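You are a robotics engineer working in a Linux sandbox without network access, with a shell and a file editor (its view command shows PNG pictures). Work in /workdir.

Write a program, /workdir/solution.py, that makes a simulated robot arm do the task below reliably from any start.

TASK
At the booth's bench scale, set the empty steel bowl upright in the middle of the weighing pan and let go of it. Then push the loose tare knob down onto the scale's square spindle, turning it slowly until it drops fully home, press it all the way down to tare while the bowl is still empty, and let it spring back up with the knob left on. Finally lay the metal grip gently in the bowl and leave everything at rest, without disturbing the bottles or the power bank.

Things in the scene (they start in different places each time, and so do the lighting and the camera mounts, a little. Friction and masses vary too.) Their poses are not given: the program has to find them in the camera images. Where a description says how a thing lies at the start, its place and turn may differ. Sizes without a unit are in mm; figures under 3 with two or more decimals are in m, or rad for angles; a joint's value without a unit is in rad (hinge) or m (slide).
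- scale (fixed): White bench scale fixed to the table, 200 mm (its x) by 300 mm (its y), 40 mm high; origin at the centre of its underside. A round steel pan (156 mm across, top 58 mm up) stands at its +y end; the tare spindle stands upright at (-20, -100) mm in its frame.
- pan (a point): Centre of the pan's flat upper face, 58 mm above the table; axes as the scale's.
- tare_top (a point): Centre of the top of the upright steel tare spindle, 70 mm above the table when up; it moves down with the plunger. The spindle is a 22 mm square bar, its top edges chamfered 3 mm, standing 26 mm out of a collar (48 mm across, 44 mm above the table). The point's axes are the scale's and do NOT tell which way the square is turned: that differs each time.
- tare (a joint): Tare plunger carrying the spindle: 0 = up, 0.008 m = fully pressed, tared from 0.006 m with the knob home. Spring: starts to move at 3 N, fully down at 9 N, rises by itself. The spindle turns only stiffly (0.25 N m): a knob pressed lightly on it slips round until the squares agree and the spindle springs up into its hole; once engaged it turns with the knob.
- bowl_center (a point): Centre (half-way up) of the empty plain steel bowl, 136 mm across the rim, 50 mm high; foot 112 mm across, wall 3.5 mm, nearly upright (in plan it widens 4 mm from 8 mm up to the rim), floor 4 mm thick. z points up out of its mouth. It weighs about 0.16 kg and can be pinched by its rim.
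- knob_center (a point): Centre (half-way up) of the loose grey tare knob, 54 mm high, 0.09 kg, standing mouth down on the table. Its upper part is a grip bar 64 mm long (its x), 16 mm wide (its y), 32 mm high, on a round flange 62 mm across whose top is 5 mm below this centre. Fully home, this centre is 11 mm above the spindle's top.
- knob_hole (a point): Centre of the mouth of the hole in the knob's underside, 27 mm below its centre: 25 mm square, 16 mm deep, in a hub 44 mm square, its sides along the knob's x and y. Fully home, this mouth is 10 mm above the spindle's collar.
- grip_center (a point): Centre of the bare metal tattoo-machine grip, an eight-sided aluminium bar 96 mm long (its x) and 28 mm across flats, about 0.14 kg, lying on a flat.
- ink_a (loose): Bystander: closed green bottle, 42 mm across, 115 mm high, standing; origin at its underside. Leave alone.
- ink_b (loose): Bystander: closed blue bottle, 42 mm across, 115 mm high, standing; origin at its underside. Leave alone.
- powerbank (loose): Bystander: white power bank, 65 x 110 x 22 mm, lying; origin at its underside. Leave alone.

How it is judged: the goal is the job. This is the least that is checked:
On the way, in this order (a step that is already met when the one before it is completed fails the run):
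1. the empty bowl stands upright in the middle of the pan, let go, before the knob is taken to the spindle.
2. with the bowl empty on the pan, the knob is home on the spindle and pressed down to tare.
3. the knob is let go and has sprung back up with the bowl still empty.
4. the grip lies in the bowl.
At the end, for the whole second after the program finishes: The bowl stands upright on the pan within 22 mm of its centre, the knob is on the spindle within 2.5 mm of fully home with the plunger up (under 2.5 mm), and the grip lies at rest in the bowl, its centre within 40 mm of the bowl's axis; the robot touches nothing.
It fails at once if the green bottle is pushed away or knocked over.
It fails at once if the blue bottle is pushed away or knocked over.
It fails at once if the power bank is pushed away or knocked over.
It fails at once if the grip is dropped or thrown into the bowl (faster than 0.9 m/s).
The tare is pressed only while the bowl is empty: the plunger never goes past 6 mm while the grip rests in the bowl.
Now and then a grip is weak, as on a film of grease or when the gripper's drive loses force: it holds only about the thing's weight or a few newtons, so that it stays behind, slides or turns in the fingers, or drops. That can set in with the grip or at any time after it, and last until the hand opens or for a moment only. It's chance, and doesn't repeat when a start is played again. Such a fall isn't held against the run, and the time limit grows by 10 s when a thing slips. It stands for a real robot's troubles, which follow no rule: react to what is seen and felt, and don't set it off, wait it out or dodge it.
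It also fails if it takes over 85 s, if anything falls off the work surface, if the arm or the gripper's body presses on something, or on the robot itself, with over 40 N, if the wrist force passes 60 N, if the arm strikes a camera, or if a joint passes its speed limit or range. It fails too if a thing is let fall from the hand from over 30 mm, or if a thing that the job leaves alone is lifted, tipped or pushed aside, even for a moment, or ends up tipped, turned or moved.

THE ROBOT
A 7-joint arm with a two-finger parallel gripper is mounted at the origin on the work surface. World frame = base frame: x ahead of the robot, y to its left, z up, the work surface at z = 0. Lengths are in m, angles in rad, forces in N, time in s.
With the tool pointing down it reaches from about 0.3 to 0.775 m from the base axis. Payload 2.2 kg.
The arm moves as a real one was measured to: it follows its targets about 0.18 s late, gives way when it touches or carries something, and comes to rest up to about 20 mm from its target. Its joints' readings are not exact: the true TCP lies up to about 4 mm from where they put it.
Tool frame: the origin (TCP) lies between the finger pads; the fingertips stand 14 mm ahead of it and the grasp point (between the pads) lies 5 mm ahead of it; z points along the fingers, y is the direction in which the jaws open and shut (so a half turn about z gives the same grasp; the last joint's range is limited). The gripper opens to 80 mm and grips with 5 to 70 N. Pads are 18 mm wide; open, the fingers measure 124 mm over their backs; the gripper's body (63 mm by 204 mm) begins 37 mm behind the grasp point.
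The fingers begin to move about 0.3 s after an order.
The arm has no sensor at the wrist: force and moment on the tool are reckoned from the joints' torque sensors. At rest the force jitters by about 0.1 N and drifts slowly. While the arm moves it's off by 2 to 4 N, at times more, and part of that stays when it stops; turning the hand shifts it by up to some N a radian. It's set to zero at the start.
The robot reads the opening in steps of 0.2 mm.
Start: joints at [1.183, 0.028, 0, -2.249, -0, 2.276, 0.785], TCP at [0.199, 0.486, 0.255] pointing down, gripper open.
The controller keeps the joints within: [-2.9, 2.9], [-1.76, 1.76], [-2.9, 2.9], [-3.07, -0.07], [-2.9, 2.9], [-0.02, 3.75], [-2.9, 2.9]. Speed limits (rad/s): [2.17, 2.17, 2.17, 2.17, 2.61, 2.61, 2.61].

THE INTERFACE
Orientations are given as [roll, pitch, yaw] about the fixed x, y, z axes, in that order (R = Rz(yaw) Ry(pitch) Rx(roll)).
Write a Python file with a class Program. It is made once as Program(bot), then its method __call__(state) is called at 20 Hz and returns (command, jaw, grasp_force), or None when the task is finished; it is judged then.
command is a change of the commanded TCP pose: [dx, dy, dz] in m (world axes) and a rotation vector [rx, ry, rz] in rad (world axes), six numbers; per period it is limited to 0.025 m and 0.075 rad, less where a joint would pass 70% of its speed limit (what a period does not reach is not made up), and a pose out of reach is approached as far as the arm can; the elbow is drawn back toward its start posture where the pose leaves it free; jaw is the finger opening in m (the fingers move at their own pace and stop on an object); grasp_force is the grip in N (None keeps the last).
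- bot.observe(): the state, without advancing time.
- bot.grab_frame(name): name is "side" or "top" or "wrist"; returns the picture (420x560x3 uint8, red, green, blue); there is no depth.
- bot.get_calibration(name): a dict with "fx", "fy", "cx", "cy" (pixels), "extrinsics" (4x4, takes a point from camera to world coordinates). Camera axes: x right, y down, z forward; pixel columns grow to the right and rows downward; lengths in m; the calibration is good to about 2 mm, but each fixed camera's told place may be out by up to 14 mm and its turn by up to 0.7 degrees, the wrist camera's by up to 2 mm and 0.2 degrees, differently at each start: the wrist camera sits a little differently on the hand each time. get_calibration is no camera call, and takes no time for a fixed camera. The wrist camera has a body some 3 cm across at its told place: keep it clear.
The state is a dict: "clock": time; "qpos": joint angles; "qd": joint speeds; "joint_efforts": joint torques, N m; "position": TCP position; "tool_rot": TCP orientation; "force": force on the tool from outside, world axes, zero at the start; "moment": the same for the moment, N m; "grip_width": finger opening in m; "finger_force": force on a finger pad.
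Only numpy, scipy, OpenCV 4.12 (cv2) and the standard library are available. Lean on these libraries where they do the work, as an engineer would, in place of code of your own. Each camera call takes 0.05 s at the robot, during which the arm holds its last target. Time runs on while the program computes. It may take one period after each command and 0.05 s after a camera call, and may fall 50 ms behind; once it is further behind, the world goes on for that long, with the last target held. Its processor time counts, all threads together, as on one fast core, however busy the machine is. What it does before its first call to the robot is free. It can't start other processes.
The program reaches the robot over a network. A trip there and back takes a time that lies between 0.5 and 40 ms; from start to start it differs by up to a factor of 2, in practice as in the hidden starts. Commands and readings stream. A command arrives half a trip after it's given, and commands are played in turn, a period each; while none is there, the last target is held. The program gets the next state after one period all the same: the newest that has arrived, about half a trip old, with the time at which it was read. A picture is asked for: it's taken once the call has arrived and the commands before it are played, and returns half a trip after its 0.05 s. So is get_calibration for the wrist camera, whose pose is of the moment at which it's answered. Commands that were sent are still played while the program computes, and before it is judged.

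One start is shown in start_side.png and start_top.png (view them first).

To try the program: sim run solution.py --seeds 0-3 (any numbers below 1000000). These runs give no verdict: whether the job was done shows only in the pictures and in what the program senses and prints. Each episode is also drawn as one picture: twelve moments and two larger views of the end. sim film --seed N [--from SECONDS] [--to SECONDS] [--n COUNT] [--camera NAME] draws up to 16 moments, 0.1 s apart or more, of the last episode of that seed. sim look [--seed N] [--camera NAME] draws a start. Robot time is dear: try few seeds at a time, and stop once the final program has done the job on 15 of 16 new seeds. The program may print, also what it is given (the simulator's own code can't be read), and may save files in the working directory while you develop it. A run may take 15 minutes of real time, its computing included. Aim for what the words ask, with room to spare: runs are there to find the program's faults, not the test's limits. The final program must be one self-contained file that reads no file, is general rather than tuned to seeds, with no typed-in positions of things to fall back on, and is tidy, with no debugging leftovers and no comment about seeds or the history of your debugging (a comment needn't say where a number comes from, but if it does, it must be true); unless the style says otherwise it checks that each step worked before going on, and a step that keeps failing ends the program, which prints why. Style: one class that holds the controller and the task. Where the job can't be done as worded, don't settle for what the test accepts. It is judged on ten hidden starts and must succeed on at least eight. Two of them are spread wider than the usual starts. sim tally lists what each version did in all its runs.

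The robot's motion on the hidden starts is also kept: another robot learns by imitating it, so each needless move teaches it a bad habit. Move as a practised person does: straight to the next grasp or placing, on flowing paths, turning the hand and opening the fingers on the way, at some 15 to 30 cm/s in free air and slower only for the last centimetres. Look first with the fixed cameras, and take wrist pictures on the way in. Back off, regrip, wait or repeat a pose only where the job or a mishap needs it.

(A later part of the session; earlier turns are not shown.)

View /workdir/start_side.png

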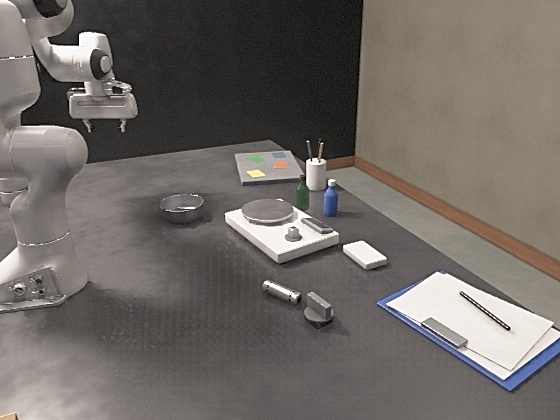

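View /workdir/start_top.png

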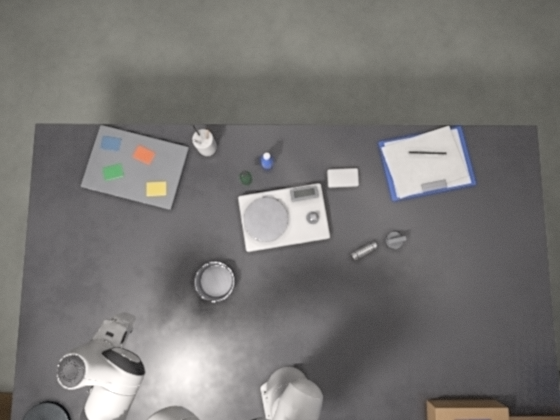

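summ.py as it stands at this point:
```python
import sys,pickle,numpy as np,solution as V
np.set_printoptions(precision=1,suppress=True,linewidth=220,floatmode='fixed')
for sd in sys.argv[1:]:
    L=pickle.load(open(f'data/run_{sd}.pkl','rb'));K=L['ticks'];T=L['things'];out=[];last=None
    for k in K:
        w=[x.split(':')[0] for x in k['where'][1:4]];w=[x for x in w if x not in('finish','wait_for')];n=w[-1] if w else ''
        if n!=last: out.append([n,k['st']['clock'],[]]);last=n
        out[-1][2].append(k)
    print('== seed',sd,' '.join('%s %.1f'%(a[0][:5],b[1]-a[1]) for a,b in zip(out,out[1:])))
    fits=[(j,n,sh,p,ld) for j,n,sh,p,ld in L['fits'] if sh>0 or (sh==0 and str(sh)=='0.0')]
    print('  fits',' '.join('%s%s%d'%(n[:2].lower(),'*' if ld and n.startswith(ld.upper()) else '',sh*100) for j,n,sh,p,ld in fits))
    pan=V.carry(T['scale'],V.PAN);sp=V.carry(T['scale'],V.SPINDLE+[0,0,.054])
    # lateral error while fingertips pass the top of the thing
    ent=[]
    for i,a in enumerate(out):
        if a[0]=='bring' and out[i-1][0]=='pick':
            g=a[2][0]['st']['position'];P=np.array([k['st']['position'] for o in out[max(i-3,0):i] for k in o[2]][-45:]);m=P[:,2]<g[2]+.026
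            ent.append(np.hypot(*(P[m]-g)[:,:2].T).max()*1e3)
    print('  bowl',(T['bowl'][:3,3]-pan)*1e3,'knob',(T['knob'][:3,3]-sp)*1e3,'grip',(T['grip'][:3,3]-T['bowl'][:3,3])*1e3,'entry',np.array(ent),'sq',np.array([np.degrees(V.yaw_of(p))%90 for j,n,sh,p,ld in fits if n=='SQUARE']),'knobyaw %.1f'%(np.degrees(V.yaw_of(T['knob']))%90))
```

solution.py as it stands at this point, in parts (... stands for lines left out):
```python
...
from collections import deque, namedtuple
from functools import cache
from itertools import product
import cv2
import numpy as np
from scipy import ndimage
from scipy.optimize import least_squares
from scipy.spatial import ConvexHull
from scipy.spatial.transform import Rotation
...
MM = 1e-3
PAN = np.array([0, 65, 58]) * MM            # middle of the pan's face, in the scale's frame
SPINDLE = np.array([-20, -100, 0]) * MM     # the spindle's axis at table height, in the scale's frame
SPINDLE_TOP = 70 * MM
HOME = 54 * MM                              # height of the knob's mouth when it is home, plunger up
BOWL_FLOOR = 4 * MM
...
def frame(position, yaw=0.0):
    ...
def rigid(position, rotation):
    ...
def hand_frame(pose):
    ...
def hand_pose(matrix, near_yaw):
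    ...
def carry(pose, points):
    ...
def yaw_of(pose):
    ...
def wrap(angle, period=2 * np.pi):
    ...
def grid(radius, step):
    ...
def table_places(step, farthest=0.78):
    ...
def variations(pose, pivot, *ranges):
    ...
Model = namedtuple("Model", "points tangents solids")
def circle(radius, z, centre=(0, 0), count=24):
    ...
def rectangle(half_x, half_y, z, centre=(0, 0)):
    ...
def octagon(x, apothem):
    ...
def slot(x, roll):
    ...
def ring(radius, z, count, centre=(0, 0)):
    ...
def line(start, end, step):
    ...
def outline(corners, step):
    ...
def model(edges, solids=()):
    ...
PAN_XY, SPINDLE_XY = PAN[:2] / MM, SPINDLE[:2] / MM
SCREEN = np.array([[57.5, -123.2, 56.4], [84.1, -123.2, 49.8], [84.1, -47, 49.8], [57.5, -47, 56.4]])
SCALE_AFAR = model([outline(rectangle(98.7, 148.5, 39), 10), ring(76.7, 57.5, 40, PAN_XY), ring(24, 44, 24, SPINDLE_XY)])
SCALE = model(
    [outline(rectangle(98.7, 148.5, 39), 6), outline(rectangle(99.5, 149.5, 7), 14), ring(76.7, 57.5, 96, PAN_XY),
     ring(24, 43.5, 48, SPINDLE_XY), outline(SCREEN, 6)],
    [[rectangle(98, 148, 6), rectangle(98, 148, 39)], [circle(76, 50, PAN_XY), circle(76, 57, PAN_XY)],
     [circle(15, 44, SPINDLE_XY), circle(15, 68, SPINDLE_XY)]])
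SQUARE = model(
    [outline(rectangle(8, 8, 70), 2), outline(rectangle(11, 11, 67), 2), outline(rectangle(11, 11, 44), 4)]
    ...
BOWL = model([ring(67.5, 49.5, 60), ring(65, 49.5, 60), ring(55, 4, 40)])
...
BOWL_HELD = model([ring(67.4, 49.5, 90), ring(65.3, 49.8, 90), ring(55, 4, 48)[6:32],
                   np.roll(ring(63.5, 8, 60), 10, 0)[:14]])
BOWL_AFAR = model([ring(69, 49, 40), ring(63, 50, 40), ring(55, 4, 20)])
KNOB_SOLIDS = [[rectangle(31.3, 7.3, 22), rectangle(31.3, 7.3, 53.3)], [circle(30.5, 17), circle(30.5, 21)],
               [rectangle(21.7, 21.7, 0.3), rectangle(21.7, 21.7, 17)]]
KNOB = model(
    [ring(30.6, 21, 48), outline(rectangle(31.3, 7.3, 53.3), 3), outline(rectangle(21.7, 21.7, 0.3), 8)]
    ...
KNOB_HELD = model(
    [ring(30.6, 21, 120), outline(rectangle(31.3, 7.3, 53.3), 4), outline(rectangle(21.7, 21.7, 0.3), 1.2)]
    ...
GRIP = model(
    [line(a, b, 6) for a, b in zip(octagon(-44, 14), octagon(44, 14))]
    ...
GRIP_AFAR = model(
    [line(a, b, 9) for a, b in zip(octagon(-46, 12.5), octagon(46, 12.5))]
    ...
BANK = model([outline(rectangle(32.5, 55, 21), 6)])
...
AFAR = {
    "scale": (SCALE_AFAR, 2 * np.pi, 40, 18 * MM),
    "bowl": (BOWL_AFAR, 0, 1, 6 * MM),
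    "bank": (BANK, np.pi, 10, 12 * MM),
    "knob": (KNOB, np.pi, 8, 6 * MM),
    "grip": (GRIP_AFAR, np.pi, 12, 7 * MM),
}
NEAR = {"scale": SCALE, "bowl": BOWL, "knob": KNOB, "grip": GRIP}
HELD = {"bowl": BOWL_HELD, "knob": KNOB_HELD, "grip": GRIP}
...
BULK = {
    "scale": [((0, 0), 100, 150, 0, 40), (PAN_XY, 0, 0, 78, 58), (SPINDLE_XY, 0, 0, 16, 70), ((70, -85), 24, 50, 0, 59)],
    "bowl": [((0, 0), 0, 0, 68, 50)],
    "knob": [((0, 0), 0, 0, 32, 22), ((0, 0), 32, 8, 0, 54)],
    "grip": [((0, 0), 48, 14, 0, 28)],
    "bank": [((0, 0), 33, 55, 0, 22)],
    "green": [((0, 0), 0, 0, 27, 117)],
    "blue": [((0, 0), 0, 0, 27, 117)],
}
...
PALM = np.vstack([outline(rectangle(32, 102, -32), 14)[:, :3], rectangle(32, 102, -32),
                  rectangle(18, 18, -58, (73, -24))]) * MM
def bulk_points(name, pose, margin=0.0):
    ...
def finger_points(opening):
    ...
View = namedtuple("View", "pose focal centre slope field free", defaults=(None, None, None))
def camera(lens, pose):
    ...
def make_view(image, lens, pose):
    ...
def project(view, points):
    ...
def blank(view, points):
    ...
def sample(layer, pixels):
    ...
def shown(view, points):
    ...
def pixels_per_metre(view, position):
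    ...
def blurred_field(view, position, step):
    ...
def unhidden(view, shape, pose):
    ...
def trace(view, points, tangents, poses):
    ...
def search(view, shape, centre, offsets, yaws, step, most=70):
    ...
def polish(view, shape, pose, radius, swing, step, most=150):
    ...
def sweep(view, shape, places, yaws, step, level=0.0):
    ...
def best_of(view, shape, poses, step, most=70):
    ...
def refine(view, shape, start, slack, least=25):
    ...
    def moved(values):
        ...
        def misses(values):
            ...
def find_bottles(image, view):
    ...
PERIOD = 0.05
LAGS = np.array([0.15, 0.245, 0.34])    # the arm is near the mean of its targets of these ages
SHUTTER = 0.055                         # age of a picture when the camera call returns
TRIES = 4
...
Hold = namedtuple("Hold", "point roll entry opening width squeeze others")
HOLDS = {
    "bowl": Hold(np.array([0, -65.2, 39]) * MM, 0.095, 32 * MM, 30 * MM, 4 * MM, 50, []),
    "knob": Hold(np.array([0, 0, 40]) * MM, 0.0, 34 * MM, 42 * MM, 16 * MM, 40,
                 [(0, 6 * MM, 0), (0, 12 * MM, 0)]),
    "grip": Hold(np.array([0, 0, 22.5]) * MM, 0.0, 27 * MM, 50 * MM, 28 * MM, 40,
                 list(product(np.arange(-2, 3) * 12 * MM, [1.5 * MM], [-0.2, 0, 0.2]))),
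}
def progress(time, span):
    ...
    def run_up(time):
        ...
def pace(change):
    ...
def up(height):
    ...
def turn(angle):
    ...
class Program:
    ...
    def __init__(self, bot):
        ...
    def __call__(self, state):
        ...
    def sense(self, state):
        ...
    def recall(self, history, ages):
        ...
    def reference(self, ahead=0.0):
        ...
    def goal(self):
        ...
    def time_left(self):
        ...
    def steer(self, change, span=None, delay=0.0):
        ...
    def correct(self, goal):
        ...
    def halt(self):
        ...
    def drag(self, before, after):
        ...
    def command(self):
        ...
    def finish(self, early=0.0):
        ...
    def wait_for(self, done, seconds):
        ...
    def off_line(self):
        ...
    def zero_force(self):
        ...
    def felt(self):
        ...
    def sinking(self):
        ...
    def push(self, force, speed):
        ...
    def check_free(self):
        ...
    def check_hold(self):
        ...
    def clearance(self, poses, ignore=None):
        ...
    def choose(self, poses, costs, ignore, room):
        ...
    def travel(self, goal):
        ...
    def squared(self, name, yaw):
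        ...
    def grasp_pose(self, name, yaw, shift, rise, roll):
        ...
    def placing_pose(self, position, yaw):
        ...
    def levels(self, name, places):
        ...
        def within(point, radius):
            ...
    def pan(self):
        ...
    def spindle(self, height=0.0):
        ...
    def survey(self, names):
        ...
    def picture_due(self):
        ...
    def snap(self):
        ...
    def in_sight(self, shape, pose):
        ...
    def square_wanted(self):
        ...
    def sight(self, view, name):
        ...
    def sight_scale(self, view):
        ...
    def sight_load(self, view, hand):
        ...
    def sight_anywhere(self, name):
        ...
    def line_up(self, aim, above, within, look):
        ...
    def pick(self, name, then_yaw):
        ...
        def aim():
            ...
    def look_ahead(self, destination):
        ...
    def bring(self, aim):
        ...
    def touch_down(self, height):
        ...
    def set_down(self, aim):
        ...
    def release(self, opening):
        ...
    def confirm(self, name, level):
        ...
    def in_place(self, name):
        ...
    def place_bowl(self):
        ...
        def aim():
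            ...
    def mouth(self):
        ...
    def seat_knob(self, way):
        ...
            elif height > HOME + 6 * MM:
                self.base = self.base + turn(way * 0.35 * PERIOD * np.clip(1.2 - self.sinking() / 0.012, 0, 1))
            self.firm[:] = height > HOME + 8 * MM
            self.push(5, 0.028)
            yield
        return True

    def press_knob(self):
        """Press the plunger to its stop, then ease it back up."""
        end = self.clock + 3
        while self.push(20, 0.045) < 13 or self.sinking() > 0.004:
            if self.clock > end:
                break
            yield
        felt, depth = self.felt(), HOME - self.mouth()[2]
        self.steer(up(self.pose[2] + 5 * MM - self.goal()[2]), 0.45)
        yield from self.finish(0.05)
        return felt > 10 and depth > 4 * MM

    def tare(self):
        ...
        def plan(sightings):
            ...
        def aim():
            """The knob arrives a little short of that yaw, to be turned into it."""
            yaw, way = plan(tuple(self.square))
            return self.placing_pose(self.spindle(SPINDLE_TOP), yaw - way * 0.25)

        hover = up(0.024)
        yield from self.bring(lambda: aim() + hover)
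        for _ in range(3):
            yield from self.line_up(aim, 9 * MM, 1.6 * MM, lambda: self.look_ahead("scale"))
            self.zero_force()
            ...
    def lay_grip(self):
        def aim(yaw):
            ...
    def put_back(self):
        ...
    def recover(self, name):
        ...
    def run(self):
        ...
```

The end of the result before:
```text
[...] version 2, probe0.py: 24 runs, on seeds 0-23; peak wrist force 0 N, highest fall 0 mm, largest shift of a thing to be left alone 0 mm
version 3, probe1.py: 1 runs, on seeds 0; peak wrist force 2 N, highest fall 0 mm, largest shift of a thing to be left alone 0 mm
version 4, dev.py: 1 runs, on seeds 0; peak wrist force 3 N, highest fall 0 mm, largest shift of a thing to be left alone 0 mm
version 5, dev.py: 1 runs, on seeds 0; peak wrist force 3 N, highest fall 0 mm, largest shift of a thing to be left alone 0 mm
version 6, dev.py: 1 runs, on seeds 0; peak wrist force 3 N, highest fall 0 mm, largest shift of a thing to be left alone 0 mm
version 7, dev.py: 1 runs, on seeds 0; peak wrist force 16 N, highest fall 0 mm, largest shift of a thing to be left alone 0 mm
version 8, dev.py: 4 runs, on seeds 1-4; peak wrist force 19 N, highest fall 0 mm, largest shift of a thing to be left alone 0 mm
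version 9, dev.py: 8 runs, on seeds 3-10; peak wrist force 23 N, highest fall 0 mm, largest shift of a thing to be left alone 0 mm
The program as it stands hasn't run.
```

```bash
cd /workdir && cat > seat.py <<'E'
import sys,pickle,numpy as np,solution as V
np.set_printoptions(precision=1,suppress=True,linewidth=220,floatmode='fixed')
for sd in sys.argv[1:]:
    L=pickle.load(open(f'data/run_{sd}.pkl','rb'));K=L['ticks'];T=L['things']
    sp=V.carry(T['scale'],V.SPINDLE);print('== seed',sd)
    n=0
    for k in K:
        w=[x.split(':')[0] for x in k['where']]
        if 'tare' in w and ('seat_knob' in w or 'press_knob' in w or ('line_up' in w and k['load'])) and k['held'] is not None:
            n+=1
            if n%3: continue
            s=k['st'];r=s['tool_rot'];pose=np.r_[s['position'],V.wrap(r[0]-np.pi),r[1],r[2]]
            m=(V.hand_frame(pose)@k['held'])[:3,3]-sp
            print('%.2f %s m %s lead %.1f yaw %.1f F %s Mz %.2f ff %.0f'%(s['clock'],w[2][:4],m*1e3,(pose[2]-k['ref'][2])*1e3,np.degrees(r[2]),s['force'],s['moment'][2],s['finger_force']))
            if n>150: break
E
python3 seat.py 4 7 8 10 | sed 's/  */ /g'; python3 summ.py 3 4 5 7 8 10
```

```text
== seed 4
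12.59 line m [ -3.8 -93.5 89.4] lead -1.6 yaw 69.3 F [ 1.2 0.9 -1.6] Mz 0.07 ff 40
12.74 line m [ -3.0 -56.4 89.7] lead 6.8 yaw 70.0 F [ 1.3 -0.3 -0.3] Mz 0.06 ff 40
12.89 line m [ -2.1 -24.3 88.4] lead 10.3 yaw 70.6 F [ 1.7 1.4 -1.3] Mz 0.09 ff 40
13.04 line m [-2.0 -6.4 83.7] lead 5.7 yaw 70.9 F [ 1.3 0.6 -0.3] Mz 0.07 ff 40
13.26 line m [-2.8 -3.9 78.7] lead -0.3 yaw 70.7 F [1.6 1.5 1.2] Mz 0.11 ff 40
13.41 line m [-2.8 -4.2 78.4] lead -0.6 yaw 70.4 F [1.7 1.8 1.6] Mz 0.11 ff 40
13.56 line m [-2.6 -2.3 78.5] lead -0.5 yaw 70.3 F [1.6 1.1 0.5] Mz 0.10 ff 40
13.71 line m [-2.5 0.1 78.5] lead -0.5 yaw 70.4 F [1.8 1.6 0.4] Mz 0.12 ff 40
13.86 line m [-2.5 0.8 78.6] lead -0.4 yaw 70.4 F [1.9 1.4 0.0] Mz 0.12 ff 40
14.01 line m [-1.6 -0.3 79.0] lead -0.0 yaw 70.3 F [2.2 2.2 0.1] Mz 0.14 ff 40
14.16 seat m [-0.6 -1.2 79.5] lead 4.7 yaw 70.2 F [1.8 2.2 0.1] Mz 0.13 ff 40
14.31 seat m [-0.4 -1.1 78.6] lead 8.0 yaw 70.3 F [1.8 2.5 0.4] Mz 0.14 ff 40
14.46 seat m [-0.6 -0.2 75.0] lead 8.6 yaw 70.4 F [2.5 2.2 0.9] Mz 0.17 ff 40
14.61 seat m [-0.4 0.2 70.3] lead 8.1 yaw 70.4 F [2.6 1.9 1.7] Mz 0.17 ff 40
14.76 seat m [ 0.1 0.2 66.1] lead 8.1 yaw 70.4 F [1.2 2.1 4.5] Mz 0.19 ff 40
14.91 seat m [ 0.1 0.3 64.4] lead 8.3 yaw 70.4 F [0.4 2.0 5.9] Mz 0.20 ff 40
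15.06 seat m [ 0.2 0.4 63.3] lead 8.6 yaw 70.4 F [0.3 1.3 6.4] Mz 0.19 ff 40
15.21 seat m [ 0.2 0.7 62.6] lead 9.1 yaw 70.5 F [0.5 0.6 6.7] Mz 0.20 ff 40
15.36 seat m [ 0.2 1.0 62.4] lead 8.5 yaw 71.6 F [0.5 1.4 6.9] Mz 0.15 ff 40
15.51 seat m [ 0.2 1.1 62.2] lead 9.0 yaw 74.5 F [0.0 1.7 6.4] Mz 0.17 ff 40
15.66 seat m [-0.1 1.1 61.8] lead 8.9 yaw 77.9 F [1.8 0.1 2.4] Mz 0.17 ff 40
15.81 pres m [-0.5 1.5 57.5] lead 9.6 yaw 81.1 F [2.0 0.1 2.5] Mz 0.12 ff 40
15.96 pres m [ 0.1 2.0 52.6] lead 11.5 yaw 82.8 F [ 0.4 -0.2 4.8] Mz 0.12 ff 40
16.11 pres m [ 0.1 2.1 49.0] lead 14.6 yaw 83.2 F [-0.7 -0.0 6.9] Mz 0.12 ff 40
16.26 pres m [ 0.2 2.1 46.0] lead 17.4 yaw 83.3 F [-3.1 -0.1 8.3] Mz 0.05 ff 40
16.41 pres m [ 0.5 2.1 45.3] lead 18.3 yaw 83.4 F [-9.2 -0.5 17.8] Mz 0.07 ff 40
16.56 pres m [ 0.5 2.1 45.3] lead 14.4 yaw 83.4 F [-9.0 -0.2 18.0] Mz 0.07 ff 40
16.71 pres m [ 0.6 2.1 45.4] lead -0.5 yaw 83.5 F [-8.3 -0.3 14.5] Mz 0.08 ff 40
== seed 7
13.07 line m [ 4.9 -81.8 92.8] lead 0.7 yaw 49.3 F [ 0.3 -1.9 0.4] Mz -0.01 ff 9
13.22 line m [ 1.6 -43.2 92.9] lead 8.8 yaw 48.8 F [ 0.8 -2.5 0.0] Mz -0.06 ff 9
13.37 line m [ -0.8 -14.3 90.5] lead 11.2 yaw 48.6 F [ 0.5 -1.3 -0.2] Mz -0.03 ff 9
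13.58 line m [-2.4 0.3 83.6] lead 4.6 yaw 48.1 F [ 0.8 -2.0 1.2] Mz -0.06 ff 9
13.73 line m [-2.6 -0.8 80.9] lead 1.9 yaw 47.9 F [ 0.2 -1.4 1.1] Mz -0.01 ff 9
13.88 line m [-2.2 -2.6 79.7] lead 0.7 yaw 47.7 F [ 0.4 -1.0 1.3] Mz -0.02 ff 9
14.03 line m [-2.0 -2.4 79.3] lead 0.3 yaw 47.7 F [ 0.7 -1.1 0.7] Mz -0.04 ff 9
14.18 line m [-2.1 -0.6 79.2] lead 0.2 yaw 47.8 F [ 0.2 -2.6 0.3] Mz -0.01 ff 9
14.33 line m [-2.2 0.4 79.2] lead 0.2 yaw 47.9 F [-0.1 -2.8 0.4] Mz 0.01 ff 9
14.48 line m [-2.0 -0.3 79.2] lead 0.2 yaw 47.9 F [-0.3 -2.6 0.2] Mz 0.02 ff 9
14.63 line m [-1.3 -1.3 79.3] lead 0.3 yaw 47.7 F [-0.9 -2.3 -0.6] Mz 0.06 ff 9
14.78 seat m [-0.5 -1.3 79.2] lead 3.0 yaw 47.7 F [-1.0 -2.7 -0.7] Mz 0.07 ff 9
14.93 seat m [-0.1 -0.7 78.2] lead 6.2 yaw 47.8 F [-0.3 -3.0 -0.3] Mz 0.02 ff 9
15.08 seat m [-0.3 -0.2 74.5] lead 6.7 yaw 47.9 F [ 0.2 -2.6 0.5] Mz -0.01 ff 9
15.23 seat m [-0.3 -0.2 69.8] lead 6.2 yaw 47.8 F [-0.1 -2.6 -0.0] Mz 0.01 ff 9
15.38 seat m [-0.4 0.1 65.9] lead 6.5 yaw 47.9 F [-0.7 -2.8 2.3] Mz -0.01 ff 9
15.53 seat m [ 0.0 0.7 63.0] lead 7.8 yaw 47.9 F [-1.9 -2.2 3.4] Mz 0.05 ff 9
15.68 seat m [ 0.3 1.1 60.3] lead 9.3 yaw 48.0 F [-2.5 -2.1 5.3] Mz 0.07 ff 9
15.83 seat m [ 0.5 1.3 58.2] lead 8.1 yaw 48.0 F [-3.3 -1.1 6.5] Mz 0.09 ff 9
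15.98 pres m [ 0.6 1.7 57.2] lead 13.0 yaw 48.0 F [-3.4 -1.0 7.6] Mz 0.08 ff 9
16.13 pres m [ 0.9 2.1 55.4] lead 16.5 yaw 48.0 F [-4.4 -0.4 8.8] Mz 0.12 ff 9
16.28 pres m [ 0.9 2.8 52.8] lead 17.3 yaw 48.1 F [-2.7 1.3 5.2] Mz 0.31 ff 42
16.43 pres m [ 0.9 3.5 45.3] lead 16.3 yaw 48.2 F [-2.7 -0.4 7.1] Mz 0.22 ff 42
16.58 pres m [ 1.5 3.8 42.4] lead 16.2 yaw 48.2 F [-12.2 0.2 19.7] Mz 0.30 ff 42
16.73 pres m [ 1.5 3.8 42.4] lead 12.3 yaw 48.2 F [-12.1 -0.5 20.3] Mz 0.28 ff 42
16.88 pres m [ 1.5 3.8 42.5] lead -0.9 yaw 48.2 F [-10.9 -0.5 16.3] Mz 0.26 ff 42
== seed 8
14.82 line m [-55.2 -66.7 96.7] lead 3.6 yaw -65.8 F [ 1.4 11.6 -2.0] Mz 0.05 ff 40
14.97 line m [-31.4 -36.2 95.8] lead 10.8 yaw -65.7 F [ 2.2 12.7 -1.8] Mz 0.01 ff 40
15.12 line m [-12.0 -11.9 89.1] lead 8.9 yaw -65.7 F [ 1.9 11.4 1.5] Mz 0.05 ff 40
15.33 line m [ 0.9 0.0 70.5] lead -7.3 yaw -65.6 F [ 1.4 12.7 0.9] Mz 0.07 ff 40
15.48 seat m [ 2.1 -0.3 70.0] lead -6.2 yaw -65.7 F [ 1.9 13.0 -0.5] Mz 0.02 ff 40
15.63 seat m [ 3.3 -3.1 72.8] lead 0.8 yaw -65.8 F [ 1.9 13.3 -1.0] Mz 0.04 ff 40
15.78 seat m [ 3.3 -3.6 72.7] lead 4.9 yaw -65.4 F [ 2.3 13.0 -1.5] Mz -0.01 ff 40
15.93 seat m [ 2.8 -0.8 71.8] lead 8.2 yaw -65.1 F [ 3.4 12.4 -1.1] Mz -0.13 ff 40
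16.08 seat m [ 0.7 1.5 68.6] lead 9.2 yaw -64.8 F [ 4.0 11.8 -0.8] Mz -0.21 ff 40
16.23 seat m [-0.2 2.1 66.6] lead 10.5 yaw -64.3 F [ 2.6 12.2 2.0] Mz -0.12 ff 40
16.38 seat m [-0.1 1.9 65.6] lead 11.3 yaw -63.8 F [ 1.7 13.3 3.0] Mz -0.09 ff 40
16.53 seat m [ 0.1 1.9 64.4] lead 11.0 yaw -62.6 F [ 1.5 13.6 3.7] Mz -0.10 ff 40
16.68 seat m [-0.1 1.9 63.1] lead 10.9 yaw -60.8 F [ 2.5 14.6 2.2] Mz -0.09 ff 40
16.83 seat m [-0.1 2.0 59.8] lead 10.6 yaw -59.1 F [ 2.1 13.9 0.7] Mz -0.07 ff 40
16.98 pres m [-0.2 1.9 55.5] lead 12.1 yaw -58.3 F [ 1.8 14.2 0.5] Mz -0.07 ff 40
17.13 pres m [-0.1 1.9 52.0] lead 15.3 yaw -58.1 F [ 1.5 15.4 4.0] Mz -0.12 ff 40
17.28 pres m [-0.1 1.9 49.6] lead 19.2 yaw -58.0 F [ 0.6 15.5 5.4] Mz -0.09 ff 40
17.43 pres m [-0.1 1.9 46.7] lead 21.9 yaw -58.0 F [ 0.2 15.5 7.2] Mz -0.12 ff 40
17.58 pres m [ 0.0 1.9 45.8] lead 23.8 yaw -57.9 F [-2.6 15.6 13.3] Mz -0.06 ff 40
17.73 pres m [ 0.0 1.9 45.7] lead 19.1 yaw -57.9 F [-2.8 15.7 13.9] Mz -0.05 ff 40
17.88 pres m [ 0.2 1.9 46.0] lead 0.7 yaw -57.8 F [-1.8 15.4 8.8] Mz -0.04 ff 40
== seed 10
12.51 line m [ -1.5 -83.5 89.1] lead -2.5 yaw -27.2 F [1.5 0.0 0.1] Mz 0.12 ff 40
12.66 line m [ -1.9 -47.3 89.7] lead 6.2 yaw -26.4 F [ 1.9 1.1 -0.6] Mz 0.03 ff 40
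12.81 line m [ -1.3 -17.2 87.0] lead 8.3 yaw -25.7 F [3.1 0.9 0.2] Mz 0.29 ff 40
13.03 seat m [-1.1 -0.9 82.5] lead 4.7 yaw -25.3 F [2.2 0.6 0.7] Mz 0.19 ff 40
13.18 seat m [-0.8 -1.8 81.3] lead 7.9 yaw -25.4 F [1.9 1.1 1.4] Mz -0.05 ff 40
13.32 seat m [-0.6 -2.1 78.6] lead 9.4 yaw -25.4 F [1.6 1.2 1.0] Mz -0.09 ff 40
13.47 seat m [-0.7 -2.1 73.9] lead 8.9 yaw -25.4 F [2.5 1.5 1.0] Mz -0.07 ff 40
13.62 seat m [-0.9 -1.9 69.3] lead 8.5 yaw -25.4 F [1.4 1.4 4.1] Mz -0.13 ff 40
13.78 seat m [-0.0 -1.3 68.2] lead 9.7 yaw -25.4 F [2.4 3.0 4.5] Mz -0.07 ff 40
13.93 seat m [-0.2 1.4 66.5] lead 9.6 yaw -25.2 F [2.1 0.4 4.5] Mz 0.11 ff 40
14.07 seat m [-0.2 1.4 65.4] lead 9.4 yaw -24.9 F [2.1 1.6 5.6] Mz 0.09 ff 40
14.22 seat m [-0.2 1.3 65.1] lead 9.5 yaw -24.3 F [2.5 2.3 5.5] Mz 0.06 ff 40
14.38 seat m [-0.3 1.3 65.0] lead 10.2 yaw -22.0 F [1.2 3.0 5.2] Mz -0.17 ff 40
14.53 seat m [-0.7 1.4 63.0] lead 11.8 yaw -18.7 F [2.5 2.2 1.4] Mz -0.06 ff 40
14.68 pres m [-1.2 1.2 57.7] lead 11.5 yaw -16.0 F [2.3 4.1 0.9] Mz -0.26 ff 40
14.82 pres m [-1.3 1.2 52.6] lead 13.2 yaw -15.1 F [1.0 4.3 3.2] Mz -0.40 ff 40
14.97 pres m [-1.2 1.3 50.1] lead 17.5 yaw -14.9 F [0.1 3.9 4.9] Mz -0.39 ff 40
15.12 pres m [-1.1 1.3 47.4] lead 21.3 yaw -14.9 F [-0.4 3.5 6.6] Mz -0.32 ff 40
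15.28 pres m [-0.0 1.3 45.9] lead 25.1 yaw -14.8 F [-3.8 3.8 14.8] Mz -0.41 ff 40
15.43 pres m [ 0.1 1.3 45.9] lead 20.3 yaw -14.8 F [-4.5 3.7 14.2] Mz -0.39 ff 40
15.57 pres m [ 0.2 1.3 46.0] lead 0.9 yaw -14.8 F [-4.0 3.7 10.4] Mz -0.35 ff 40
== seed 3 pick 1.8 line_ 0.4 pick 1.5 bring 1.4 line_ 0.7 touch 0.8 relea 0.9 confi 0.1 pick 1.6 line_ 0.4 pick 1.4 bring 1.0 line_ 1.5 seat_ 1.8 press 1.1 relea 0.8 confi 0.1 pick 1.6 line_ 0.4 pick 1.4 bring 0.2 put_b 0.4 relea 0.8 recov 0.8 pick 0.5 line_ 0.4 pick 1.4 bring 2.1 line_ 0.6 set_d 0.8 touch 0.9 relea 0.8 confi 0.2
  fits bo84 bo61 bo*70 bo*59 sc90 bo70 sc93 sq60 kn97 kn78 kn*71 kn*67 sc89 kn80 gr79 gr77 gr71 gr59 gr9 gr74 gr76 gr*65 gr*64 bo83 gr69
  bowl [-2.6  2.6  0.1] knob [0.7 1.4 2.0] grip [4.3 1.9 4.0] entry [5.0 4.4 5.0 5.2] sq [54.0] knobyaw 56.1
== seed 4 pick 2.2 line_ 0.4 pick 1.5 bring 1.1 line_ 0.7 touch 0.8 relea 0.8 confi 0.1 pick 1.9 line_ 0.4 pick 1.5 bring 1.3 line_ 1.6 seat_ 1.8 press 1.1 relea 0.8 confi 0.1 pick 2.1 line_ 0.5 pick 1.4 bring 2.3 line_ 0.6 set_d 0.8 touch 0.8 relea 0.9 confi 0.1
  fits bo81 bo78 bo*58 bo*59 sc77 bo80 sc83 sq55 sc93 sq74 kn76 kn90 kn*73 kn*82 sc100 kn74 gr66 gr63 gr*73 gr*65 bo73 gr70
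  bowl [-2.9 -0.5 -0.8] knob [0.1 1.6 1.2] grip [ 1.5 -0.3  4.0] entry [6.2 2.8 8.9] sq [84.8 84.5] knobyaw 84.9
== seed 5 pick 2.3 line_ 0.4 pick 1.5 bring 1.2 line_ 0.7 touch 0.6 relea 0.8 confi 0.2 pick 2.1 line_ 0.4 pick 1.4 bring 1.7 line_ 0.7 seat_ 1.8 press 1.1 relea 0.8 confi 0.2 pick 1.3 line_ 0.5 pick 1.4 bring 0.2 put_b 0.3 relea 0.8 recov 0.8 pick 0.5 line_ 0.5 pick 1.4 bring 1.9 line_ 0.5 set_d 0.8 touch 0.9 relea 0.8 confi 0.2
  fits bo85 bo80 bo*77 bo*63 sc85 bo62 sc79 sq51 sc95 sq66 kn83 kn87 kn*91 kn*85 sc80 kn83 gr78 gr67 gr82 gr41 gr33 gr84 gr77 gr*49 gr*45 bo73 gr76
  bowl [ 0.0  4.1 -1.7] knob [ 0.6  1.2 -1.6] grip [4.8 0.6 4.0] entry [5.6 4.5 3.6 3.3] sq [41.9 39.5] knobyaw 41.1
== seed 7 pick 1.7 line_ 0.6 pick 1.4 bring 1.2 line_ 0.8 touch 0.7 relea 0.8 confi 0.1 pick 2.1 line_ 0.4 pick 1.5 bring 1.7 line_ 1.8 seat_ 1.2 press 1.2 relea 0.8 confi 0.1 pick 1.6 line_ 0.5 pick 1.4 bring 2.3 line_ 0.5 set_d 0.8 touch 0.6 relea 0.8 confi 0.2
  fits bo87 bo86 bo*80 bo*61 sc90 bo75 sc87 sq71 kn73 kn84 kn*86 kn*89 sc91 kn73 gr55 gr71 gr*70 gr*70 bo90 gr68
  bowl [-3.2  1.5  0.2] knob [-0.2  2.5  2.6] grip [ 2.0 -0.3  4.0] entry [5.5 3.2 5.5] sq [62.1] knobyaw 52.5
== seed 8 pick 2.5 line_ 0.4 pick 1.5 bring 1.4 line_ 0.8 touch 0.8 relea 0.8 confi 0.2 pick 2.6 line_ 0.4 pick 1.5 bring 2.2 line_ 0.7 seat_ 1.5 press 1.1 relea 0.8 confi 0.1 pick 1.7 line_ 0.5 pick 1.4 bring 2.3 line_ 0.5 set_d 0.8 touch 0.7 relea 0.9 confi 0.1
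  fits bo85 bo78 bo*62 bo*56 sc72 bo71 sc79 sq63 sc84 sq45 kn91 kn85 kn*82 kn*91 sc75 kn76 gr59 gr65 gr*67 gr*66 bo69 gr69
  bowl [ 0.1  3.6 -2.7] knob [-0.1  2.1 -0.3] grip [ 0.1 -0.6  4.0] entry [3.0 3.1 3.7] sq [39.6 36.3] knobyaw 32.4
== seed 10 pick 1.9 line_ 0.5 pick 1.4 bring 1.4 line_ 0.6 touch 0.8 relea 0.8 confi 0.2 pick 1.8 line_ 0.4 pick 1.4 bring 1.3 line_ 0.6 seat_ 1.7 press 1.0 relea 0.8 confi 0.2 pick 1.9 line_ 0.4 pick 1.4 bring 2.5 line_ 0.5 set_d 0.8 touch 0.8 relea 0.9 confi 0.1
  fits bo84 bo89 bo*58 bo*63 sc74 bo72 sc81 sq57 sc92 sq77 kn72 kn76 kn*80 kn*68 sc92 kn67 gr77 gr67 gr*74 gr*69 bo77 gr80
  bowl [-3.1  2.0 -0.4] knob [-0.7  0.4  0.8] grip [ 1.2 -1.2  4.0] entry [3.7 4.6 3.4] sq [79.4 78.6] knobyaw 78.7
```

```bash
cd /workdir && python3 - <<'E' | sed 's/  */ /g'
import pickle,numpy as np
np.set_printoptions(precision=1,suppress=True,linewidth=220,floatmode='fixed')
L=pickle.load(open('data/run_8.pkl','rb'))
for k in L['ticks']:
    s=k['st']
    if 13.9<s['clock']<15.8: print('%.2f'%s['clock'],s['position']*1e3,'ref',k['ref'][:3]*1e3,'ff',(k['sent']-k['ref']-k['trim'])[:3]*1e3,'trim',k['trim'][:3]*1e3,np.array(s['qd'])[[0,1,3,5]].round(2)*10)
E
python3 seat.py 6 | sed 's/  */ /g' | head -40
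```

```text
13.93 [ 430.3 -248.3 137.0] ref [ 473.1 -205.3 135.2] ff [ 4.3 -2.4 0.4] trim [-0.4 -0.7 1.3] [ 3.0 0.7 1.1 -0.0]
13.97 [ 438.3 -238.8 137.2] ref [ 481.5 -194.7 135.2] ff [ 4.6 -2.4 0.4] trim [-0.4 -0.9 1.2] [3.1 1.0 1.5 0.0]
14.03 [ 446.6 -229.4 137.2] ref [ 489.8 -184.1 135.2] ff [ 4.9 -2.3 0.4] trim [-0.3 -1.0 1.2] [ 3.1 1.3 1.9 -0.3]
14.07 [ 455.0 -219.8 137.2] ref [ 498.1 -173.4 135.2] ff [ 5.2 -2.2 0.4] trim [-0.2 -1.2 1.1] [ 3.2 1.5 2.2 -0.6]
14.12 [ 463.4 -210.0 137.1] ref [ 506.5 -162.8 135.2] ff [ 5.5 -2.1 0.4] trim [-0.2 -1.3 1.1] [ 3.3 1.7 2.5 -0.8]
14.18 [ 471.9 -199.9 137.0] ref [ 514.8 -152.2 135.2] ff [ 5.8 -2.0 0.4] trim [-0.1 -1.4 1.0] [ 3.4 1.8 2.7 -1.0]
14.22 [ 480.4 -189.6 136.9] ref [ 523.1 -141.6 135.2] ff [ 6.0 -1.9 0.4] trim [-0.1 -1.5 1.0] [ 3.5 1.9 2.9 -1.1]
14.28 [ 488.9 -179.2 136.9] ref [ 531.5 -131.0 135.2] ff [ 6.3 -1.8 0.4] trim [-0.0 -1.6 0.9] [ 3.5 2.0 3.1 -1.2]
14.32 [ 497.4 -168.6 136.8] ref [ 539.8 -120.3 135.2] ff [ 6.5 -1.7 0.4] trim [ 0.0 -1.7 0.9] [ 3.6 2.1 3.3 -1.4]
14.38 [ 505.9 -158.0 136.8] ref [ 548.1 -109.7 135.2] ff [ 6.7 -1.6 0.4] trim [ 0.0 -1.8 0.9] [ 3.5 2.2 3.5 -1.4]
14.43 [ 514.3 -147.4 136.8] ref [556.5 -99.1 135.2] ff [ 7.0 -1.5 0.4] trim [ 0.1 -1.9 0.8] [ 3.6 2.4 3.8 -1.5]
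14.47 [ 522.7 -136.8 136.8] ref [564.8 -88.5 135.2] ff [ 7.2 -1.4 0.4] trim [ 0.1 -2.0 0.8] [ 3.6 2.5 4.0 -1.6]
14.53 [ 531.0 -126.2 136.8] ref [573.1 -77.8 135.2] ff [ 7.4 -1.2 0.4] trim [ 0.1 -2.1 0.7] [ 3.6 2.6 4.2 -1.7]
14.57 [ 539.3 -115.7 136.9] ref [581.4 -67.2 135.2] ff [ 7.6 -1.1 0.4] trim [ 0.2 -2.2 0.7] [ 3.5 2.7 4.4 -1.8]
14.62 [ 547.6 -105.2 136.9] ref [589.8 -56.6 135.2] ff [ 7.8 -1.0 0.4] trim [ 0.2 -2.3 0.7] [ 3.6 2.8 4.6 -1.9]
14.68 [555.9 -94.7 136.9] ref [598.1 -46.0 135.2] ff [ 7.9 -0.8 0.4] trim [ 0.2 -2.4 0.6] [ 3.5 3.0 4.9 -2.0]
14.72 [564.1 -84.3 136.9] ref [606.0 -35.9 135.1] ff [ 7.9 -0.7 0.3] trim [ 0.3 -2.4 0.6] [ 3.5 3.1 5.1 -2.1]
14.78 [572.4 -73.8 136.9] ref [613.4 -26.5 134.6] ff [ 7.9 -0.6 -0.3] trim [ 0.3 -2.5 0.5] [ 3.5 3.3 5.3 -2.2]
14.82 [580.6 -63.4 136.9] ref [619.8 -18.3 133.3] ff [ 8.2 -0.5 -1.4] trim [ 0.4 -2.6 0.5] [ 3.5 3.4 5.5 -2.3]
14.88 [588.8 -52.9 136.9] ref [625.3 -11.4 131.1] ff [ 8.8 -0.4 -2.9] trim [ 0.4 -2.7 0.4] [ 3.5 3.5 5.7 -2.3]
14.93 [596.8 -42.7 136.6] ref [629.6 -5.9 128.2] ff [ 9.7 -0.4 -4.6] trim [ 0.5 -2.8 0.4] [ 3.4 3.6 5.7 -2.2]
14.97 [604.5 -32.9 136.0] ref [632.8 -1.8 125.2] ff [ 9.5 -0.3 -5.1] trim [ 0.6 -3.0 0.3] [ 3.2 3.7 5.6 -1.9]
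15.03 [611.6 -23.8 134.7] ref [634.9 0.9 122.8] ff [ 8.7 -0.4 -4.6] trim [ 0.6 -3.1 0.2] [ 3.0 3.8 5.3 -1.5]
15.07 [618.2 -15.6 132.5] ref [636.1 2.5 121.2] ff [ 8.0 -0.5 -3.9] trim [ 0.7 -3.4 0.2] [ 2.6 4.0 5.0 -1.0]
15.12 [624.0 -8.6 129.3] ref [636.6 3.1 120.4] ff [ 7.4 -0.8 -3.1] trim [ 0.8 -3.8 0.3] [ 2.1 3.9 4.4 -0.6]
15.18 [628.6 -3.0 125.4] ref [636.7 3.3 120.2] ff [ 7.0 -1.0 -2.2] trim [ 0.8 -4.3 0.6] [ 1.6 3.6 3.6 -0.2]
15.22 [632.0 1.0 121.2] ref [636.6 3.4 120.4] ff [ 6.4 -1.2 -0.8] trim [ 0.7 -4.8 1.5] [ 1.0 3.0 2.8 -0.0]
15.33 [636.1 4.4 114.1] ref [636.0 4.0 121.4] ff [ 4.7 -1.1 1.1] trim [ 0.6 -5.2 2.7] [ 0.1 1.5 1.3 -0.2]
15.38 [636.9 4.3 112.5] ref [635.3 4.7 122.3] ff [ 3.3 -0.9 2.2] trim [ 0.5 -5.5 3.9] [ 0.0 0.7 0.8 -0.6]
15.43 [637.0 4.3 112.5] ref [635.2 4.8 121.2] ff [ 4.2 -0.7 0.1] trim [ 0.4 -5.6 3.9] [-0.0 -0.1 0.4 -0.8]
15.48 [637.5 4.1 113.6] ref [635.2 4.8 119.8] ff [ 4.8 -0.4 -0.4] trim [ 0.3 -5.7 3.9] [-0.0 -0.2 0.4 -0.4]
15.53 [638.0 3.4 114.8] ref [635.2 4.8 118.4] ff [ 4.7 -0.1 -0.4] trim [ 0.0 -5.7 3.9] [ 0.0 -0.4 0.1 -0.2]
15.58 [638.3 2.4 115.9] ref [635.2 4.8 117.0] ff [ 4.5 0.3 -0.4] trim [-0.3 -5.4 3.9] [ 0.0 -0.3 0.0 -0.0]
15.63 [638.5 1.5 116.4] ref [635.2 4.8 115.6] ff [ 4.3 0.7 -0.4] trim [-0.7 -5.0 3.9] [ 0.0 -0.1 -0.0 -0.0]
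15.68 [638.5 1.0 116.4] ref [635.2 4.8 114.2] ff [ 4.2 1.0 -0.4] trim [-1.1 -4.5 3.9] [ 0.1 -0.0 0.0 0.0]
15.73 [638.5 0.9 116.4] ref [635.2 4.8 112.8] ff [ 4.2 1.3 -0.4] trim [-1.6 -4.0 3.9] [ 0.2 -0.0 -0.0 -0.0]
15.78 [638.5 1.3 116.3] ref [635.2 4.8 111.4] ff [ 4.2 1.3 -0.5] trim [-2.0 -3.5 3.9] [ 0.3 0.0 -0.0 -0.0]
== seed 6
17.24 line m [-32.0 -83.9 97.7] lead 6.1 yaw 59.4 F [-1.7 -1.3 -0.8] Mz -0.36 ff 22
17.39 line m [-18.8 -47.3 97.5] lead 14.0 yaw 57.8 F [ 0.2 -0.4 0.5] Mz -0.06 ff 22
17.54 line m [ -7.9 -17.3 91.1] lead 12.4 yaw 56.6 F [-0.6 -0.6 0.0] Mz -0.27 ff 22
17.75 line m [-1.1 -0.5 76.4] lead -2.7 yaw 55.5 F [-1.2 0.1 -0.9] Mz -0.27 ff 22
17.90 seat m [ 1.2 -3.4 73.8] lead -3.0 yaw 55.0 F [-0.4 0.3 -1.3] Mz -0.08 ff 22
18.05 seat m [ 3.0 -5.8 75.3] lead 2.7 yaw 54.6 F [-1.0 0.2 -2.2] Mz -0.22 ff 22
18.20 seat m [ 2.7 -3.5 74.8] lead 6.3 yaw 54.5 F [-0.6 -0.3 -1.1] Mz -0.11 ff 22
18.35 seat m [ 1.5 0.5 72.2] lead 8.0 yaw 54.6 F [-0.7 -1.3 0.4] Mz -0.21 ff 22
18.50 seat m [-0.3 1.5 68.0] lead 8.1 yaw 54.7 F [-0.2 -0.6 1.4] Mz -0.09 ff 22
18.65 seat m [-0.8 -0.7 66.4] lead 9.2 yaw 54.5 F [-1.6 1.1 3.0] Mz -0.12 ff 22
18.80 seat m [-0.7 -0.8 65.0] lead 9.8 yaw 54.5 F [-2.2 0.8 3.5] Mz -0.11 ff 22
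18.95 seat m [-0.1 -0.4 63.0] lead 9.8 yaw 53.8 F [-2.6 0.8 3.6] Mz -0.13 ff 22
19.10 seat m [ 0.3 -0.1 60.8] lead 9.2 yaw 52.9 F [-2.7 1.0 4.1] Mz -0.06 ff 22
19.25 seat m [ 0.4 -0.1 59.9] lead 8.7 yaw 52.6 F [-2.3 1.5 5.0] Mz 0.08 ff 22
19.40 seat m [ 0.4 -0.2 59.8] lead 8.5 yaw 52.6 F [-2.4 1.5 5.3] Mz 0.08 ff 22
19.55 seat m [ 0.4 -0.2 59.8] lead 8.2 yaw 52.6 F [-2.2 1.5 5.2] Mz 0.08 ff 22
19.70 seat m [ 0.4 -0.2 59.8] lead 8.0 yaw 52.6 F [-2.2 1.4 5.3] Mz 0.07 ff 22
19.85 seat m [ 0.4 -0.2 59.8] lead 9.2 yaw 52.6 F [-2.3 1.5 5.5] Mz 0.08 ff 22
20.00 seat m [ 0.4 -0.2 59.7] lead 8.5 yaw 52.6 F [-2.3 1.7 5.5] Mz 0.08 ff 22
20.15 seat m [ 0.4 -0.2 59.7] lead 7.9 yaw 52.7 F [-2.3 1.9 5.6] Mz 0.09 ff 22
20.30 seat m [ 0.4 -0.2 59.7] lead 8.8 yaw 52.7 F [-2.3 1.7 5.6] Mz 0.08 ff 22
20.45 seat m [ 0.4 -0.2 59.6] lead 8.1 yaw 52.7 F [-2.4 1.8 5.6] Mz 0.08 ff 22
20.60 seat m [ 0.4 -0.2 59.6] lead 9.0 yaw 52.7 F [-2.5 1.6 5.7] Mz 0.04 ff 22
20.75 seat m [ 0.4 -0.2 59.5] lead 8.2 yaw 52.7 F [-2.6 1.7 5.7] Mz 0.05 ff 22
20.90 seat m [ 0.4 -0.2 59.5] lead 9.2 yaw 52.7 F [-2.5 1.6 5.7] Mz 0.06 ff 22
21.05 seat m [ 0.4 -0.2 59.5] lead 8.4 yaw 52.6 F [-2.6 1.5 5.6] Mz 0.05 ff 22
21.20 seat m [ 0.4 -0.2 59.5] lead 9.4 yaw 52.6 F [-2.5 1.4 5.6] Mz 0.04 ff 22
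21.35 seat m [ 0.4 -0.2 59.5] lead 8.7 yaw 52.6 F [-2.4 1.4 5.7] Mz 0.07 ff 22
21.50 seat m [ 0.4 -0.2 59.5] lead 7.9 yaw 52.6 F [-2.6 1.4 5.8] Mz 0.04 ff 22
21.65 seat m [ 0.4 -0.2 59.5] lead 8.7 yaw 52.5 F [-2.4 1.4 5.7] Mz 0.07 ff 22
21.80 seat m [ 0.4 -0.2 59.4] lead 7.8 yaw 52.5 F [-2.5 1.4 5.8] Mz 0.06 ff 22
21.95 seat m [ 0.4 -0.2 59.4] lead 8.6 yaw 52.5 F [-2.5 1.4 5.8] Mz 0.06 ff 22
22.10 seat m [ 0.4 -0.2 59.4] lead 7.8 yaw 52.5 F [-2.6 1.6 5.8] Mz 0.05 ff 22
22.25 seat m [ 0.4 -0.2 59.4] lead 8.6 yaw 52.5 F [-2.5 1.6 5.9] Mz 0.04 ff 22
22.40 seat m [ 0.4 -0.2 59.4] lead 7.8 yaw 52.5 F [-2.7 1.6 5.7] Mz 0.03 ff 22
22.55 seat m [ 0.4 -0.2 59.4] lead 8.7 yaw 52.4 F [-2.7 1.6 5.6] Mz 0.01 ff 22
22.70 seat m [ 0.4 -0.2 59.4] lead 8.1 yaw 52.4 F [-2.7 1.6 5.5] Mz 0.02 ff 22
22.85 seat m [ 0.4 -0.2 59.4] lead 9.2 yaw 52.4 F [-2.8 1.6 5.5] Mz 0.02 ff 22
23.00 seat m [ 0.4 -0.2 59.4] lead 8.6 yaw 52.4 F [-2.8 1.6 5.5] Mz 0.02 ff 22
```

```bash
cd /workdir && cat > ident6.py <<'E'
import pickle,numpy as np,solution as V,glob
from scipy.optimize import least_squares
from scipy.signal import lfilter
np.set_printoptions(precision=3,suppress=True,linewidth=220)
R=[]
for sd in range(3,11):
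    K=pickle.load(open(f'data/run_{sd}.pkl','rb'))['ticks']
    t=np.array([k['st']['clock'] for k in K]);P=np.array([k['st']['position'] for k in K]);S=np.array([k['sent'][:3] for k in K]);Rf=np.array([k['ref'][:3] for k in K])
    free=np.array([not any(x.split(':')[0] in('seat_knob','press_knob','touch_down','release') for x in k['where']) for k in K])
    T=np.arange(t[0],t[-1],0.01)
    f=lambda A:np.c_[[np.interp(T,t,a) for a in A.T]].T
    def cyl(A): return np.c_[np.hypot(A[:,0],A[:,1]),np.arctan2(A[:,1],A[:,0]),A[:,2]]
    R.append((T,cyl(f(P)),cyl(f(S)),cyl(f(Rf)),np.interp(T,t,free)>.99))
def sh(T,A,d): return np.c_[[np.interp(T-d,T,a) for a in A.T]].T
from scipy.ndimage import gaussian_filter1d as G
for ax,name in enumerate(['rad','tan','z']):
    X=[];Y=[]
    for T,P,S,Rf,fr in R:
        E=sum(sh(T,S,d) for d in V.LAGS)/3; W=sum(sh(T,Rf,d) for d in V.LAGS)/3
        sc=np.c_[np.ones(len(T)),P[:,0],np.ones(len(T))]
        v=G(W,3,axis=0,order=1)*100*sc;a=G(W,4,axis=0,order=2)*1e4*sc
        st=np.hypot(W[:,0]-.088,W[:,2]-.127);h=np.zeros((len(T),3));m=np.c_[st,W[:,1]*.5,W[:,2]]
        for i in range(1,len(T)): h[i]=np.clip(h[i-1]+(m[i]-m[i-1])/.004,-1,1)
        X.append(np.c_[v,a,h*1e-3,np.ones(len(T))*1e-3,v[:,1]**2,v[:,0]*(P[:,0]-.5)*10,v[:,2]*(P[:,0]-.5)*10,v[:,1]*(P[:,0]-.5)*10,a[:,1]*(P[:,0]-.5)*10][fr]);Y.append(((P-E)*sc)[fr,ax])
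    X=np.vstack(X);Y=np.concatenate(Y)
    for cols in ([6,7,8,9],[0,1,2,6,7,8,9],[0,1,2,3,4,5,6,7,8,9],list(range(15))):
        c=np.linalg.lstsq(X[:,cols],Y,rcond=None)[0];print(name,'%.2f'%(Y.std()*1e3),'%.2f'%((Y-X[:,cols]@c).std()*1e3),c)
E
python3 ident6.py
```

```text
rad 7.55 4.03 [-5.211 -0.365  3.498 -0.526]
rad 7.55 2.52 [-0.059 -0.01   0.03  -2.619  0.485  2.606 -0.905]
rad 7.55 2.38 [-0.057 -0.009  0.034 -0.001 -0.001 -0.003 -2.53   0.252  2.251 -1.46 ]
rad 7.55 2.33 [-0.07  -0.008  0.033 -0.002 -0.002 -0.003 -2.265  0.08   2.13  -2.11   0.017  0.013  0.004  0.001  0.   ]
tan 3.44 3.20 [0.211 1.45  0.237 1.501]
tan 3.44 3.05 [-0.007  0.008 -0.011  0.216  0.534  0.71   1.473]
tan 3.44 2.57 [-0.003  0.01  -0.004  0.    -0.005  0.001  0.141  0.321  0.235  1.489]
tan 3.44 2.55 [-0.001  0.011 -0.005 -0.    -0.005  0.001  0.185  0.309  0.078  1.135  0.008 -0.003  0.002 -0.001 -0.001]
z 5.06 3.85 [ 1.522 -0.282 -2.603 -3.389]
z 5.06 2.84 [ 0.022  0.007 -0.041  0.407 -0.842 -0.749 -2.993]
z 5.06 2.51 [ 0.023  0.008 -0.035  0.002  0.    -0.006  0.771 -1.209 -1.265 -3.185]
z 5.06 2.35 [ 0.045  0.007 -0.047  0.003  0.001 -0.006  0.256 -0.922 -0.98  -1.954 -0.034 -0.02   0.007  0.    -0.   ]
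```

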